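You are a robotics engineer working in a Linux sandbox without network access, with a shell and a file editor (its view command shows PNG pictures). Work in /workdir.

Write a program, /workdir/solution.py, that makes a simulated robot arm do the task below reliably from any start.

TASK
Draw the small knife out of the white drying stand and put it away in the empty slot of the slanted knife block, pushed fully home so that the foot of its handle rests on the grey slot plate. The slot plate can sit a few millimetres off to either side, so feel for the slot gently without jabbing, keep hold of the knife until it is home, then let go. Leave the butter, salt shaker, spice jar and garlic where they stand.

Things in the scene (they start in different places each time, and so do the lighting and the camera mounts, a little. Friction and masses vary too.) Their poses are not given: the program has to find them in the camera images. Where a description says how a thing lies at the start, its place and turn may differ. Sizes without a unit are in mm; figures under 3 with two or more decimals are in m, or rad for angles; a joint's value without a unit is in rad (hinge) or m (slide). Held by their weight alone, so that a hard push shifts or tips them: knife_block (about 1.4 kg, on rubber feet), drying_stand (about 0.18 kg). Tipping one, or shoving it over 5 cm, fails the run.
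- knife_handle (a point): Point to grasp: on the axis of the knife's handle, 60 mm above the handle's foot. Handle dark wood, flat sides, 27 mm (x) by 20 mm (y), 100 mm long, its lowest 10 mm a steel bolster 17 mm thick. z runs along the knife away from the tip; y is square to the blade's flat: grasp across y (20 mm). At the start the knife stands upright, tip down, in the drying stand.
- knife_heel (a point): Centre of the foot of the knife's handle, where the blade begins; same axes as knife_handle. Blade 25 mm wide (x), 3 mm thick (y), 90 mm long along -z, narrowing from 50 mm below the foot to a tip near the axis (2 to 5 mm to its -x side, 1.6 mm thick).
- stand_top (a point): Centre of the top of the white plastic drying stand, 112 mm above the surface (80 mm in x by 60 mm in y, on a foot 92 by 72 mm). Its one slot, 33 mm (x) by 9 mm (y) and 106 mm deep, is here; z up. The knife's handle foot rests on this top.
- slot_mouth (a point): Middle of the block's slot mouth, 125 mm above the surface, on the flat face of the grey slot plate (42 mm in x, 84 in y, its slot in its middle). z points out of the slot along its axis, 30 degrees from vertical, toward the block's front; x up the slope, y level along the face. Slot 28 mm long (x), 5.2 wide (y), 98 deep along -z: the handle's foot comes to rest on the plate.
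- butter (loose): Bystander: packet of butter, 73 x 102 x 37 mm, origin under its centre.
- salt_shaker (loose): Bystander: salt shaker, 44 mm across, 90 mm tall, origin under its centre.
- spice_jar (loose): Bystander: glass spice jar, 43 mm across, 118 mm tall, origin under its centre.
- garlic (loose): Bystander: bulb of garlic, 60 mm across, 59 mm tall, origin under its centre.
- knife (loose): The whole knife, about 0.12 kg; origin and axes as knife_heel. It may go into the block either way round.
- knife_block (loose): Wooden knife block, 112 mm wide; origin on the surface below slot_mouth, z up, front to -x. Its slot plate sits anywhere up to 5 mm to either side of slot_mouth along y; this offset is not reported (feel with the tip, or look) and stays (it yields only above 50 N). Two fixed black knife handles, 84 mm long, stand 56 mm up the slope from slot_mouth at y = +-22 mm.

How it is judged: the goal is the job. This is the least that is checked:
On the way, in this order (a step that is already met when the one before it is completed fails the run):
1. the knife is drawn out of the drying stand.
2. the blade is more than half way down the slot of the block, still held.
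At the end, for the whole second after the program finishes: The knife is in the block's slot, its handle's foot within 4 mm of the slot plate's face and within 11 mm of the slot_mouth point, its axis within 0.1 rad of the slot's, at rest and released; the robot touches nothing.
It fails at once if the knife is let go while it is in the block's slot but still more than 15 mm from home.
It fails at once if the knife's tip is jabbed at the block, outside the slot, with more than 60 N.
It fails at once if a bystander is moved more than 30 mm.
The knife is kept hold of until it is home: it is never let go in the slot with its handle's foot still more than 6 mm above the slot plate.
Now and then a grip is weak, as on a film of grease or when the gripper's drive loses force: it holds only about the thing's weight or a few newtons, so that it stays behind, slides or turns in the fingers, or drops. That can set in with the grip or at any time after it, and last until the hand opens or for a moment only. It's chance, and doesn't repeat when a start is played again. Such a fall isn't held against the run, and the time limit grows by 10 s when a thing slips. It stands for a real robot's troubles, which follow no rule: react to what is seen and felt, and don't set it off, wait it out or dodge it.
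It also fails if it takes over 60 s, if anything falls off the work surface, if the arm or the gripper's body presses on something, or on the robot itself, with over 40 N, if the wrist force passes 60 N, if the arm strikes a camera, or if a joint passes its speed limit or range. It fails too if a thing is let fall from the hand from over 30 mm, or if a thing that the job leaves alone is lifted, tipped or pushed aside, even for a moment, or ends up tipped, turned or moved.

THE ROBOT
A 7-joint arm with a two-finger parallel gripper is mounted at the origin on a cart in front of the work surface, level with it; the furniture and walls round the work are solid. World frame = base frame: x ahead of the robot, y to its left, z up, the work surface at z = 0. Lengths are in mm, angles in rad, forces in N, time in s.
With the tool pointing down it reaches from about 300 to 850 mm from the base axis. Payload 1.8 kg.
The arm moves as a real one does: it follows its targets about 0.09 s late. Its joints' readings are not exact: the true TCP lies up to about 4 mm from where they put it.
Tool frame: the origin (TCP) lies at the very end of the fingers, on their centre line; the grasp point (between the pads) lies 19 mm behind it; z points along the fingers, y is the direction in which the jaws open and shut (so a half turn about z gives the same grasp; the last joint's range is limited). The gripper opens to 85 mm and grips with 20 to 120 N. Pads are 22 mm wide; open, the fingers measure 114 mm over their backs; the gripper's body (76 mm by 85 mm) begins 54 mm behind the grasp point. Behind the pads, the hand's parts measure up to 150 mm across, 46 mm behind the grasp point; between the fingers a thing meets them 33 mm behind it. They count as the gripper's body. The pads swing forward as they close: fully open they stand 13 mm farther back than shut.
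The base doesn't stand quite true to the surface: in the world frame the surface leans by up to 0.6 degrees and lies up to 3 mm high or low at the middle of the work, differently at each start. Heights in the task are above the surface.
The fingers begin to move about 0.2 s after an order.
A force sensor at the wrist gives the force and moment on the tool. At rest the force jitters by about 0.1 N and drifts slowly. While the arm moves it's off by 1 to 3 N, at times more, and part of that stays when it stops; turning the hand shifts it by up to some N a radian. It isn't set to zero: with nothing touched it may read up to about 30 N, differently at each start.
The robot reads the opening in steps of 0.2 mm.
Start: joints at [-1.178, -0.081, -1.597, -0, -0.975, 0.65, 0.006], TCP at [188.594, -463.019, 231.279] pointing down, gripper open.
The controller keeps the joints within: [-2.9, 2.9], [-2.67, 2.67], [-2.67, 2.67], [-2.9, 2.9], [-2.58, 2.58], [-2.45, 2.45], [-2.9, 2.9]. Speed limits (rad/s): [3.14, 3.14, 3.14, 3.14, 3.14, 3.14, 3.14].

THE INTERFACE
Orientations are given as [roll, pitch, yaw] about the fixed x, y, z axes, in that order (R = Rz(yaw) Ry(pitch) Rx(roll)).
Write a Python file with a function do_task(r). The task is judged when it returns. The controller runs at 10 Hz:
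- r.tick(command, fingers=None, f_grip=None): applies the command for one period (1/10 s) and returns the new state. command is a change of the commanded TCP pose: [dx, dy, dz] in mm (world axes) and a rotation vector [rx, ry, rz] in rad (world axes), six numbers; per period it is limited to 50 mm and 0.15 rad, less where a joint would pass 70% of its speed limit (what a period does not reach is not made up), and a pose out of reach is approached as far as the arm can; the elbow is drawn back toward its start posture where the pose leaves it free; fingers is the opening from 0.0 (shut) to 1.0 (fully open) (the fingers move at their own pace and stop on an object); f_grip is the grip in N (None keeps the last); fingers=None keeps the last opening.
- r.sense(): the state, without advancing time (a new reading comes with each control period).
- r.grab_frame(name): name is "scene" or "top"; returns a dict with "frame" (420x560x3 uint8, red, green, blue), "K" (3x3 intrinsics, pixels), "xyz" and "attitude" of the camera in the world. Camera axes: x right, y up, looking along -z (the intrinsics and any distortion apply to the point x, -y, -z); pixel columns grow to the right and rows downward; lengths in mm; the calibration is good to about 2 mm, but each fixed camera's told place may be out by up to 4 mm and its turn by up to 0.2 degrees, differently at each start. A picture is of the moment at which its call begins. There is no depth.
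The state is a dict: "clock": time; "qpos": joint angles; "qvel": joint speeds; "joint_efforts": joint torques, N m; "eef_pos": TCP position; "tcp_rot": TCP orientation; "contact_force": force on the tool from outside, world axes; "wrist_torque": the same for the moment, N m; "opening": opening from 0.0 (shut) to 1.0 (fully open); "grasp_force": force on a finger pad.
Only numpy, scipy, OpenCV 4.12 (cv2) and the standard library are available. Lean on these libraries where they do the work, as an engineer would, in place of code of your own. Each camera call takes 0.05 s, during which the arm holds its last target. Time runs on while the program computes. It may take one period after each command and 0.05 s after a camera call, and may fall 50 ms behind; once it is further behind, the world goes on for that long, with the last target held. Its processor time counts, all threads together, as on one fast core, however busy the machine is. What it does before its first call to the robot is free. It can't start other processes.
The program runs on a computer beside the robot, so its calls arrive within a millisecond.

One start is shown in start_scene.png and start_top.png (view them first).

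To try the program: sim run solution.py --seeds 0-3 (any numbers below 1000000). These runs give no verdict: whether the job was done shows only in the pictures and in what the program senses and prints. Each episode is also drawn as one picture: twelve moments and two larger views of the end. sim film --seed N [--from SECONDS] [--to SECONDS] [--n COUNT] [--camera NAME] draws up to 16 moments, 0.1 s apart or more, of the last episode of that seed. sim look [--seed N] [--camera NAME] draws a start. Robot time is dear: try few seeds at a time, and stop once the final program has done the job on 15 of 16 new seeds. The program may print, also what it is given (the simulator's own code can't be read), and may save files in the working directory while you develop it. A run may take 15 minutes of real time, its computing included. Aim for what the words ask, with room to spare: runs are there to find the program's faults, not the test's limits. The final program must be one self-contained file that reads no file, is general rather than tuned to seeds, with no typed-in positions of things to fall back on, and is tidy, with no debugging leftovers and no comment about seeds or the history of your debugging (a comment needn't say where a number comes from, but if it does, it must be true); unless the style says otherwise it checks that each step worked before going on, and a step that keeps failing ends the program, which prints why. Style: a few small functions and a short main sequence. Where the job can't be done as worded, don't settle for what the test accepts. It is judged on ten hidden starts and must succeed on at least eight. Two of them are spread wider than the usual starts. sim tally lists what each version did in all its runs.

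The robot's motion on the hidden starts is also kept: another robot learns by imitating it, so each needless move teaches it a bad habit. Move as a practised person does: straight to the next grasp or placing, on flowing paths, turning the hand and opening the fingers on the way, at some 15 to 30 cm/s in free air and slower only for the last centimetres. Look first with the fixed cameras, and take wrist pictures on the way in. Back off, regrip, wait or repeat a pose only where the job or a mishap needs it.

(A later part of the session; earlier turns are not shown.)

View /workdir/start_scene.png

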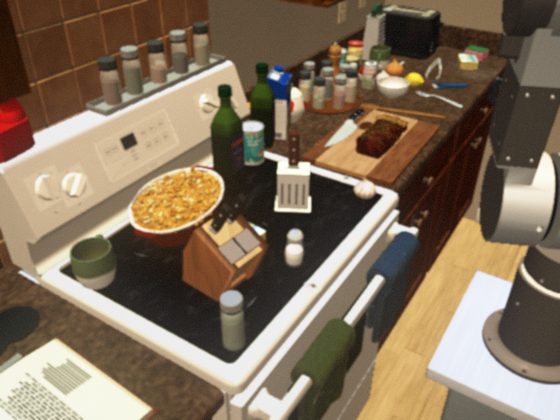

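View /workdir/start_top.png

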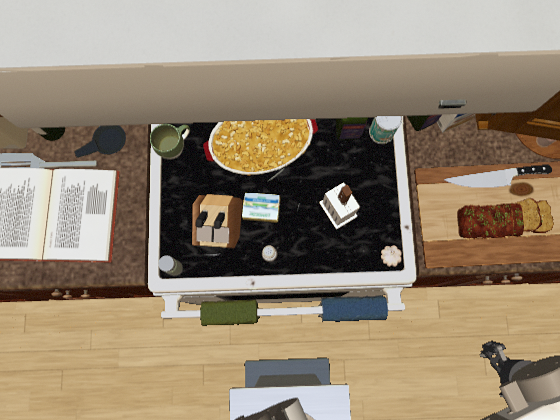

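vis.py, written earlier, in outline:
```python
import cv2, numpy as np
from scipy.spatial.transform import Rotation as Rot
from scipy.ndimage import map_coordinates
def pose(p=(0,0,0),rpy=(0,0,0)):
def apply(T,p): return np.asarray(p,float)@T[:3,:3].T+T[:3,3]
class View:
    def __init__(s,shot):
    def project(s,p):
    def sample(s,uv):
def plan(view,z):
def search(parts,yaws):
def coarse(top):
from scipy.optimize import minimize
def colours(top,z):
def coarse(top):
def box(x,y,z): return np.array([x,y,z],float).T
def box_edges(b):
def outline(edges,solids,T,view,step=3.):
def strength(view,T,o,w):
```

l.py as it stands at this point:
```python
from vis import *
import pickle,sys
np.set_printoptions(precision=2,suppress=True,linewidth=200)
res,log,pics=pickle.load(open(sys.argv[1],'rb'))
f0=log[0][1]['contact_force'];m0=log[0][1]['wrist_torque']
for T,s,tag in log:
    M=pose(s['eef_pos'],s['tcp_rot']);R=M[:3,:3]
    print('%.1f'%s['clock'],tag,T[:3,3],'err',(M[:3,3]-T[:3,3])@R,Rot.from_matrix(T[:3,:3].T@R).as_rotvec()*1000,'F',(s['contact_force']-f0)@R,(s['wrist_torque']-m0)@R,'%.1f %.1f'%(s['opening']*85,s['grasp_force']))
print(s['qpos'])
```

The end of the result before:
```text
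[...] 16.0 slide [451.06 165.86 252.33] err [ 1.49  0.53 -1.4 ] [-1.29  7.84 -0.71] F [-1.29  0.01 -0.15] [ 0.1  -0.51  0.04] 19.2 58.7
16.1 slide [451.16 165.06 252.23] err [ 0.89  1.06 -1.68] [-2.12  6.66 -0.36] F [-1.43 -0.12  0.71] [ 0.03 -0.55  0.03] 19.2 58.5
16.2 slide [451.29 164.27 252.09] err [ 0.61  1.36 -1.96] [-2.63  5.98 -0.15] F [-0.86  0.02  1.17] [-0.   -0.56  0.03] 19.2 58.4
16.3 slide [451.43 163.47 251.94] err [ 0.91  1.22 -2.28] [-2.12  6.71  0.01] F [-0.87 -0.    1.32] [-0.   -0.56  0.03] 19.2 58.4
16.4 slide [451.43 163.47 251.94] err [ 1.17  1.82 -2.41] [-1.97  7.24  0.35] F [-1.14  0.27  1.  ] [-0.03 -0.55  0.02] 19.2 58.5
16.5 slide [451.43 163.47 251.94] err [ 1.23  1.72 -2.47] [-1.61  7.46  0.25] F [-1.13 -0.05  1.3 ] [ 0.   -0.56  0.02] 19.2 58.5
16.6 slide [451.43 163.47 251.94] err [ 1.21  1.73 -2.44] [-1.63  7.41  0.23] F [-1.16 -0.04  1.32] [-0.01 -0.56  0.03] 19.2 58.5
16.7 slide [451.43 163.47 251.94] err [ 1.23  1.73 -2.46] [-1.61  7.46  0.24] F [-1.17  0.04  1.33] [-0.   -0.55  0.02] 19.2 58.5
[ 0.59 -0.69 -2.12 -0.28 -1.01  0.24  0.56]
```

View /workdir/pics/film_22_2.png

```bash
cd /workdir; cat > p.py <<'E'
from vis import *
import pickle,sys,glob
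rows=[]
for f in glob.glob('e1/*'):
  res,log,pics=pickle.load(open(f,'rb'))
  for n in ('top','scene'):
    row=[]
    for name,s,sh in pics:
        if name not in('above','around','lifted','hover'): continue
        v=View(sh[n]); M=pose(s['eef_pos'],s['tcp_rot']); uv=v.project(apply(M,(0,0,20 if name[0]=='a' else 60))).astype(int)
        row.append(cv2.resize(cv2.getRectSubPix(sh[n]['frame'],(121,121),(float(uv[0]),float(uv[1]))),None,fx=4,fy=4,interpolation=cv2.INTER_CUBIC))
    rows.append(np.hstack(row))
cv2.imwrite('a.png',np.vstack(rows)[...,::-1])
E
python3 p.py;  python3 l.py e1/223.pkl | grep -E "close|lift|touch|slide"
```

View /workdir/a.png

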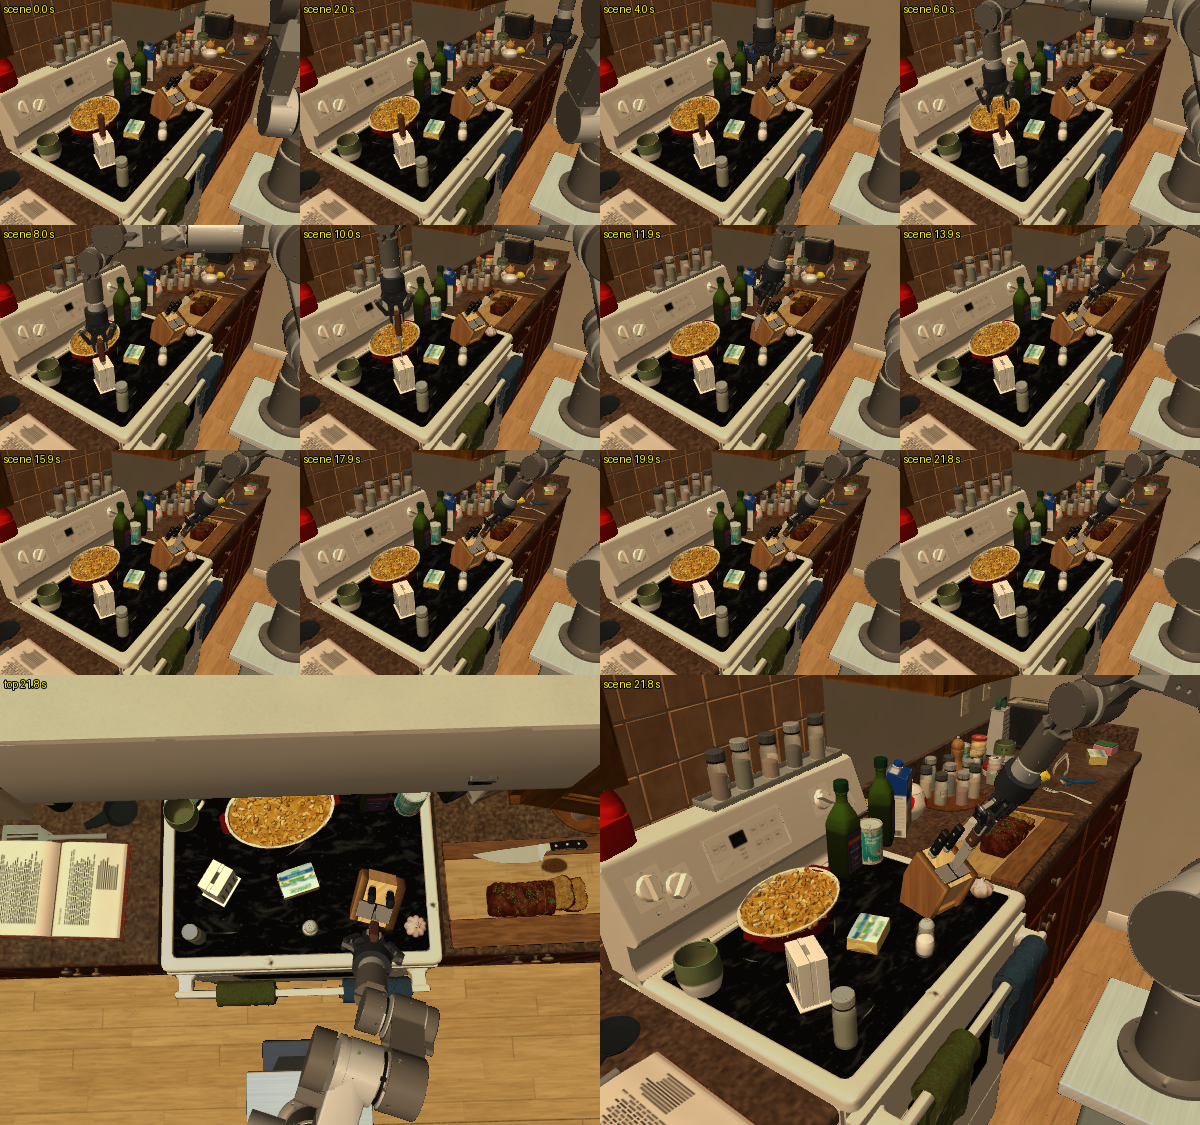

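```text
7.7 close [638.37 223.73 165.14] err [ 0.8   1.45 -2.59] [-1.61  7.7  -0.12] F [-0.14  0.34  0.44] [ 0.05 -0.13  0.02] 50.9 0.0
7.8 close [638.37 223.73 165.14] err [ 1.05  1.15 -2.84] [-0.73  8.46 -0.07] F [-0.33  0.18 -0.11] [ 0.06 -0.12  0.04] 50.9 0.0
7.9 close [638.37 223.73 165.14] err [ 1.   1.2 -2.7] [-0.87  8.32 -0.02] F [-0.23  0.22  0.17] [ 0.06 -0.12  0.04] 37.8 0.0
8.0 close [638.37 223.73 165.14] err [ 0.96  1.33 -2.75] [-1.13  8.16  0.09] F [-0.25  0.53 -0.5 ] [-0.01 -0.15  0.03] 22.9 0.2
8.1 close [638.37 223.73 165.14] err [ 1.03  1.21 -2.69] [-0.96  8.36  0.01] F [-0.35  0.41 -4.39] [-0.03 -0.05  0.04] 19.2 59.4
8.2 close [638.37 223.73 165.14] err [ 1.06  1.17 -2.73] [-0.76  8.47  0.03] F [-0.47  0.52 -0.07] [ 0.01 -0.14  0.03] 19.2 58.7
8.3 close [638.37 223.73 165.14] err [ 1.07  1.16 -2.73] [-0.69  8.52  0.01] F [-0.44  0.25  0.06] [ 0.03 -0.12  0.02] 19.2 58.7
8.4 close [638.37 223.73 165.14] err [ 1.07  1.16 -2.72] [-0.65  8.55  0.01] F [-0.32  0.33 -0.6 ] [ 0.01 -0.13  0.03] 19.2 58.7
8.5 close [638.37 223.73 165.14] err [ 1.05  1.17 -2.72] [-0.54  8.63  0.01] F [-0.08  0.   -0.49] [ 0.09 -0.08  0.03] 19.2 58.7
8.6 close [638.37 223.73 165.14] err [ 1.03  1.19 -2.72] [-0.54  8.63  0.21] F [ 0.03 -0.   -0.6 ] [ 0.13 -0.05  0.03] 19.2 58.8
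8.8 lift [638.37 223.73 167.81] err [ 0.79  1.43 -0.04] [-1.08  8.16  0.21] F [ 0.41 -0.21 -0.49] [ 0.16 -0.03  0.03] 19.2 58.8
8.9 lift [638.37 223.73 175.16] err [-0.07  2.32  6.48] [-4.28  5.34  0.25] F [-0.07 -0.13  2.17] [ 0.07 -0.13  0.02] 19.2 58.8
9.0 lift [638.37 223.73 186.13] err [-0.34  2.65 11.13] [-7.12  3.03  0.37] F [-0.19  0.71  2.07] [ 0.09 -0.11  0.03] 19.2 58.8
9.1 lift [638.37 223.73 199.7 ] err [-0.05  2.3  12.29] [-6.42  3.62  0.51] F [0.58 0.98 2.12] [ 0.07 -0.14  0.02] 19.2 58.8
9.2 lift [638.37 223.73 214.82] err [ 0.83  1.25 10.41] [-2.44  7.01  0.66] F [ 0.43 -0.24  2.38] [ 0.07 -0.12  0.03] 19.2 58.7
9.3 lift [638.37 223.73 230.45] err [1.07 1.01 9.19] [-0.79  8.39  0.88] F [ 0.18 -0.26  0.82] [ 0.06 -0.14  0.04] 19.2 58.7
9.4 lift [638.37 223.73 245.57] err [0.97 1.13 8.52] [-0.74  8.41  1.08] F [-0.23 -0.3   0.41] [ 0.05 -0.13  0.03] 19.2 58.7
9.5 lift [638.37 223.73 259.14] err [0.99 1.14 7.18] [-0.56  8.56  0.88] F [-0.09  0.88  1.52] [ 0.06 -0.12  0.03] 19.2 58.7
9.6 lift [638.37 223.73 270.11] err [1.05 1.09 5.01] [-0.29  8.78  0.64] F [-0.31  0.41  0.22] [ 0.06 -0.13  0.03] 19.2 58.7
9.7 lift [638.37 223.73 277.46] err [1.1  1.08 2.15] [-0.17  8.89  0.5 ] F [0.42 0.22 0.63] [ 0.06 -0.13  0.03] 19.2 58.7
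9.8 lift [638.37 223.73 280.14] err [ 1.14  1.07 -1.47] [-0.12  8.93  0.39] F [0.06 0.21 0.8 ] [ 0.07 -0.13  0.03] 19.2 58.7
9.9 lift [638.37 223.73 280.14] err [ 0.97  1.27 -3.18] [-0.85  8.28  0.31] F [-0.17  0.46  1.25] [ 0.08 -0.13  0.04] 19.2 58.7
10.0 lift [638.37 223.73 280.14] err [ 0.58  1.7  -2.57] [-2.39  6.91  0.25] F [-0.31  0.04  1.24] [ 0.06 -0.12  0.03] 19.2 58.8
10.1 lift [638.37 223.73 280.14] err [ 0.66  1.64 -3.08] [-1.99  7.32  0.23] F [0.19 0.18 1.05] [ 0.07 -0.13  0.02] 19.2 58.7
14.8 touch [ 465.55 -134.56  256.3 ] err [ 1.61  1.51 -2.49] [-1.25  7.12  0.15] F [-0.89 -0.13  0.57] [ 0.05 -0.63  0.07] 19.2 58.5
14.9 touch [ 465.79 -134.63  255.87] err [ 1.96  1.49 -3.  ] [-1.22  8.07  0.15] F [-1.11 -0.22  0.5 ] [ 0.05 -0.62  0.07] 19.2 58.5
15.0 touch [ 466.03 -134.7   255.44] err [ 2.68  1.48 -3.48] [-1.18  9.67  0.13] F [-1.04 -0.01  0.21] [ 0.05 -0.61  0.07] 19.2 58.5
15.1 touch [ 466.27 -134.77  255.01] err [ 2.63  1.47 -3.39] [-1.18  9.37  0.12] F [-1.13 -0.17  0.01] [ 0.05 -0.62  0.08] 19.2 58.5
15.2 touch [ 466.51 -134.84  254.57] err [ 2.16  1.46 -3.01] [-1.19  8.38  0.1 ] F [-0.84 -0.16  0.43] [ 0.05 -0.63  0.06] 19.2 58.5
15.3 touch [ 466.75 -134.92  254.14] err [ 1.97  1.46 -2.83] [-1.2   7.97  0.07] F [-0.78 -0.38  0.29] [ 0.05 -0.62  0.07] 19.2 58.5
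15.4 touch [ 466.99 -134.99  253.71] err [ 1.98  1.45 -2.79] [-1.2   7.99  0.05] F [-0.37 -0.37  0.43] [ 0.06 -0.62  0.06] 19.2 58.5
15.5 touch [ 467.23 -135.06  253.27] err [ 1.93  1.44 -2.76] [-1.19  7.87  0.03] F [-0.69 -0.21  0.1 ] [ 0.05 -0.63  0.07] 19.2 58.5
15.6 touch [ 467.47 -135.13  252.84] err [ 1.91  1.43 -2.74] [-1.18  7.84  0.01] F [-0.75 -0.23  0.05] [ 0.04 -0.62  0.07] 19.2 58.5
15.7 touch [ 467.71 -135.2   252.41] err [ 1.9   1.42 -2.73] [-1.17  7.82 -0.  ] F [-0.71  0.02  0.27] [ 0.05 -0.63  0.07] 19.2 58.5
15.8 touch [ 467.95 -135.27  251.97] err [ 1.9   1.41 -2.73] [-1.17  7.8  -0.02] F [-0.99 -0.38  0.23] [ 0.05 -0.62  0.08] 19.2 58.5
15.9 touch [ 468.19 -135.34  251.54] err [ 1.89  1.4  -2.73] [-1.16  7.8  -0.04] F [-0.79 -0.46 -0.01] [ 0.05 -0.62  0.07] 19.2 58.5
16.0 touch [ 468.43 -135.42  251.11] err [ 1.89  1.39 -2.72] [-1.15  7.8  -0.06] F [-0.69 -0.11 -0.11] [ 0.04 -0.62  0.08] 19.2 58.5
16.1 touch [ 468.67 -135.49  250.68] err [ 1.89  1.38 -2.72] [-1.14  7.79 -0.08] F [-0.87 -0.21  0.11] [ 0.04 -0.63  0.08] 19.2 58.5
16.2 touch [ 468.91 -135.56  250.24] err [ 1.89  1.37 -2.72] [-1.14  7.79 -0.09] F [-0.5   0.08  0.23] [ 0.05 -0.62  0.07] 19.2 58.5
16.3 touch [ 469.15 -135.63  249.81] err [ 1.89  1.36 -2.72] [-1.13  7.79 -0.11] F [-0.5  -0.18  0.51] [ 0.06 -0.62  0.06] 19.2 58.5
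16.4 touch [ 469.39 -135.7   249.38] err [ 1.89  1.35 -2.72] [-1.12  7.79 -0.13] F [-0.61 -0.26  0.7 ] [ 0.06 -0.62  0.07] 19.2 58.5
16.5 touch [ 469.63 -135.77  248.94] err [ 1.89  1.34 -2.72] [-1.11  7.78 -0.15] F [-0.51  0.05  0.73] [ 0.06 -0.62  0.07] 19.2 58.5
16.6 touch [ 469.87 -135.85  248.51] err [ 1.89  1.33 -2.72] [-1.11  7.79 -0.16] F [-1.   -0.29  0.47] [ 0.05 -0.62  0.07] 19.2 58.5
16.7 touch [ 470.11 -135.92  248.08] err [ 1.89  1.32 -2.72] [-1.1   7.79 -0.18] F [-0.87  0.18  0.63] [ 0.06 -0.63  0.07] 19.2 58.5
16.8 touch [ 470.34 -135.99  247.64] err [ 1.89  1.32 -2.72] [-1.1   7.79 -0.2 ] F [-1.    0.29  0.4 ] [ 0.06 -0.62  0.07] 19.2 58.5
16.9 touch [ 470.58 -136.06  247.21] err [ 1.88  1.31 -2.72] [-1.09  7.78 -0.22] F [-0.82  0.34  0.15] [ 0.05 -0.63  0.06] 19.2 58.5
17.0 touch [ 470.82 -136.13  246.78] err [ 1.89  1.3  -2.72] [-1.08  7.79 -0.24] F [-0.82  0.04  0.89] [ 0.07 -0.62  0.07] 19.2 58.5
17.1 touch [ 471.06 -136.2   246.35] err [ 1.91  1.29 -2.78] [-1.08  7.79 -0.25] F [-1.11  0.   -0.4 ] [ 0.06 -0.64  0.07] 19.2 58.5
17.2 touch [ 471.3  -136.27  245.91] err [ 2.03  1.29 -3.06] [-1.09  7.8  -0.27] F [-1.36 -0.13 -2.45] [ 0.07 -0.73  0.07] 19.2 58.7
17.3 touch [ 471.54 -136.35  245.48] err [ 2.14  1.29 -3.31] [-1.11  7.85 -0.29] F [-1.61 -0.14 -4.96] [ 0.07 -0.83  0.06] 19.2 59.0
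17.4 touch [ 471.54 -136.35  245.48] err [ 2.22  1.29 -3.07] [-1.12  7.92 -0.3 ] F [-1.94 -0.   -6.94] [ 0.07 -0.92  0.07] 19.2 59.4
17.5 touch [ 471.54 -136.35  245.48] err [ 2.22  1.29 -2.98] [-1.12  8.01 -0.31] F [-1.94 -0.01 -7.31] [ 0.07 -0.94  0.07] 19.2 59.4
17.6 touch [ 471.54 -136.35  245.48] err [ 2.22  1.29 -2.97] [-1.12  8.03 -0.31] F [-1.83  0.01 -7.31] [ 0.07 -0.93  0.07] 19.2 59.4
17.7 touch [ 471.54 -136.35  245.48] err [ 2.22  1.29 -2.97] [-1.12  8.02 -0.31] F [-1.89 -0.01 -7.34] [ 0.06 -0.95  0.07] 19.2 59.4
17.9 slide [ 471.23 -137.09  245.64] err [ 2.22  0.49 -2.78] [-1.1   8.03 -0.27] F [-1.92 -0.07 -7.33] [ 0.08 -0.92  0.07] 19.2 59.4
18.0 slide [ 470.91 -137.83  245.8 ] err [ 2.23  0.16 -2.6 ] [-1.18  8.06 -0.87] F [-1.53 -1.87 -7.66] [ 0.77 -0.95  0.07] 19.2 59.8
18.1 slide [ 470.59 -138.57  245.97] err [ 2.52  0.7  -2.41] [-2.58  8.79 -1.79] F [-1.22 -2.25 -7.31] [ 0.73 -0.79  0.08] 19.2 59.6
18.2 slide [ 470.27 -139.31  246.12] err [ 2.7   1.2  -2.25] [-3.66  9.25 -2.19] F [-0.55 -1.92 -7.26] [ 0.65 -0.7   0.06] 19.2 59.6
18.3 slide [ 469.96 -140.05  246.28] err [ 2.73  0.93 -2.06] [-3.16  9.35 -2.18] F [-0.69 -2.71 -7.64] [ 0.83 -0.68  0.08] 19.2 59.7
18.4 slide [ 469.63 -140.79  246.45] err [ 2.75  0.95 -1.85] [-3.21  9.43 -2.2 ] F [-0.93 -2.31 -7.7 ] [ 0.81 -0.66  0.08] 19.2 59.7
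18.5 slide [ 469.31 -141.52  246.62] err [ 2.77  0.95 -1.63] [-3.24  9.5  -2.25] F [-1.1  -2.29 -7.13] [ 0.75 -0.65  0.07] 19.2 59.7
18.6 slide [ 469.   -142.26  246.77] err [ 2.77  0.88 -1.44] [-3.1   9.53 -2.23] F [-0.88 -2.31 -7.42] [ 0.82 -0.64  0.07] 19.2 59.7
18.7 slide [ 468.68 -143.    246.94] err [ 2.77  0.86 -1.24] [-3.06  9.57 -2.22] F [-0.51 -2.49 -7.53] [ 0.87 -0.62  0.07] 19.2 59.8
18.8 slide [ 468.36 -143.74  247.1 ] err [ 2.76  0.95 -1.04] [-3.23  9.6  -2.21] F [-0.64 -2.54 -7.55] [ 0.8  -0.61  0.07] 19.2 59.7
18.9 slide [ 468.03 -144.48  247.27] err [ 2.75  0.87 -0.83] [-3.06  9.64 -2.19] F [-0.81 -2.73 -7.62] [ 0.85 -0.61  0.07] 19.2 59.7
19.0 slide [ 467.71 -145.22  247.44] err [ 2.74  0.9  -0.62] [-3.13  9.66 -2.21] F [-1.05 -2.54 -7.78] [ 0.86 -0.61  0.08] 19.2 59.7
19.1 slide [ 467.38 -145.96  247.62] err [ 2.73  0.94 -0.4 ] [-3.21  9.69 -2.21] F [-0.8  -2.25 -7.85] [ 0.8  -0.61  0.08] 19.2 59.7
19.2 slide [ 467.06 -146.7   247.8 ] err [ 2.7   0.87 -0.18] [-3.07  9.7  -2.16] F [-0.64 -2.65 -8.06] [ 0.89 -0.6   0.07] 19.2 59.8
19.3 slide [ 466.72 -147.43  247.99] err [2.69 0.86 0.05] [-3.06  9.72 -2.18] F [-0.6  -2.83 -8.13] [ 0.91 -0.6   0.07] 19.2 59.8
19.4 slide [ 466.39 -148.17  248.18] err [2.66 0.96 0.28] [-3.22  9.74 -2.16] F [-0.71 -2.27 -7.65] [ 0.87 -0.61  0.07] 19.2 59.8
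19.5 slide [ 466.06 -148.9   248.35] err [2.64 0.89 0.49] [-3.07  9.77 -2.1 ] F [-0.7  -2.61 -8.01] [ 0.93 -0.61  0.07] 19.2 59.8
19.6 slide [ 465.73 -149.64  248.54] err [2.62 0.89 0.72] [-3.08  9.8  -2.14] F [-1.02 -2.47 -8.28] [ 0.92 -0.6   0.07] 19.2 59.8
19.7 slide [ 465.39 -150.37  248.73] err [2.59 1.   0.96] [-3.29  9.82 -2.13] F [-0.61 -1.94 -8.23] [ 0.84 -0.6   0.07] 19.2 59.8
19.8 slide [ 465.05 -151.11  248.93] err [2.51 1.11 1.26] [-3.51  9.93 -2.18] F [-0.28 -2.49 -0.56] [ 0.31 -0.59  0.07] 19.2 58.5
19.9 slide [ 464.9 -151.9  248.8] err [0.24 1.73 1.9 ] [-4.25  5.17 -1.94] F [-1.56 -0.56  1.19] [ 0.08 -0.68  0.07] 19.2 58.6
20.0 slide [ 464.79 -152.7   248.58] err [1.01 1.44 0.59] [-3.21  7.22 -1.12] F [-0.4  -0.02  0.42] [ 0.06 -0.58  0.08] 19.2 58.6
20.1 slide [ 464.79 -152.7   248.58] err [-0.39  1.94  0.44] [-2.56  4.2  -0.16] F [-1.25  0.25  0.77] [ 0.05 -0.65  0.08] 19.2 58.7
20.2 slide [ 464.79 -152.7   248.58] err [ 0.31  1.85 -0.44] [-2.09  5.56  0.04] F [-1.13 -0.36  1.03] [ 0.07 -0.63  0.08] 19.2 58.7
20.3 slide [ 464.79 -152.7   248.58] err [ 1.43  1.77 -1.46] [-1.88  7.53  0.05] F [-0.56  0.12  0.48] [ 0.06 -0.61  0.07] 19.2 58.7
20.4 slide [ 464.79 -152.7   248.58] err [ 1.65  1.68 -1.89] [-1.66  7.71  0.09] F [-0.85  0.05  0.56] [ 0.07 -0.63  0.06] 19.2 58.7
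```

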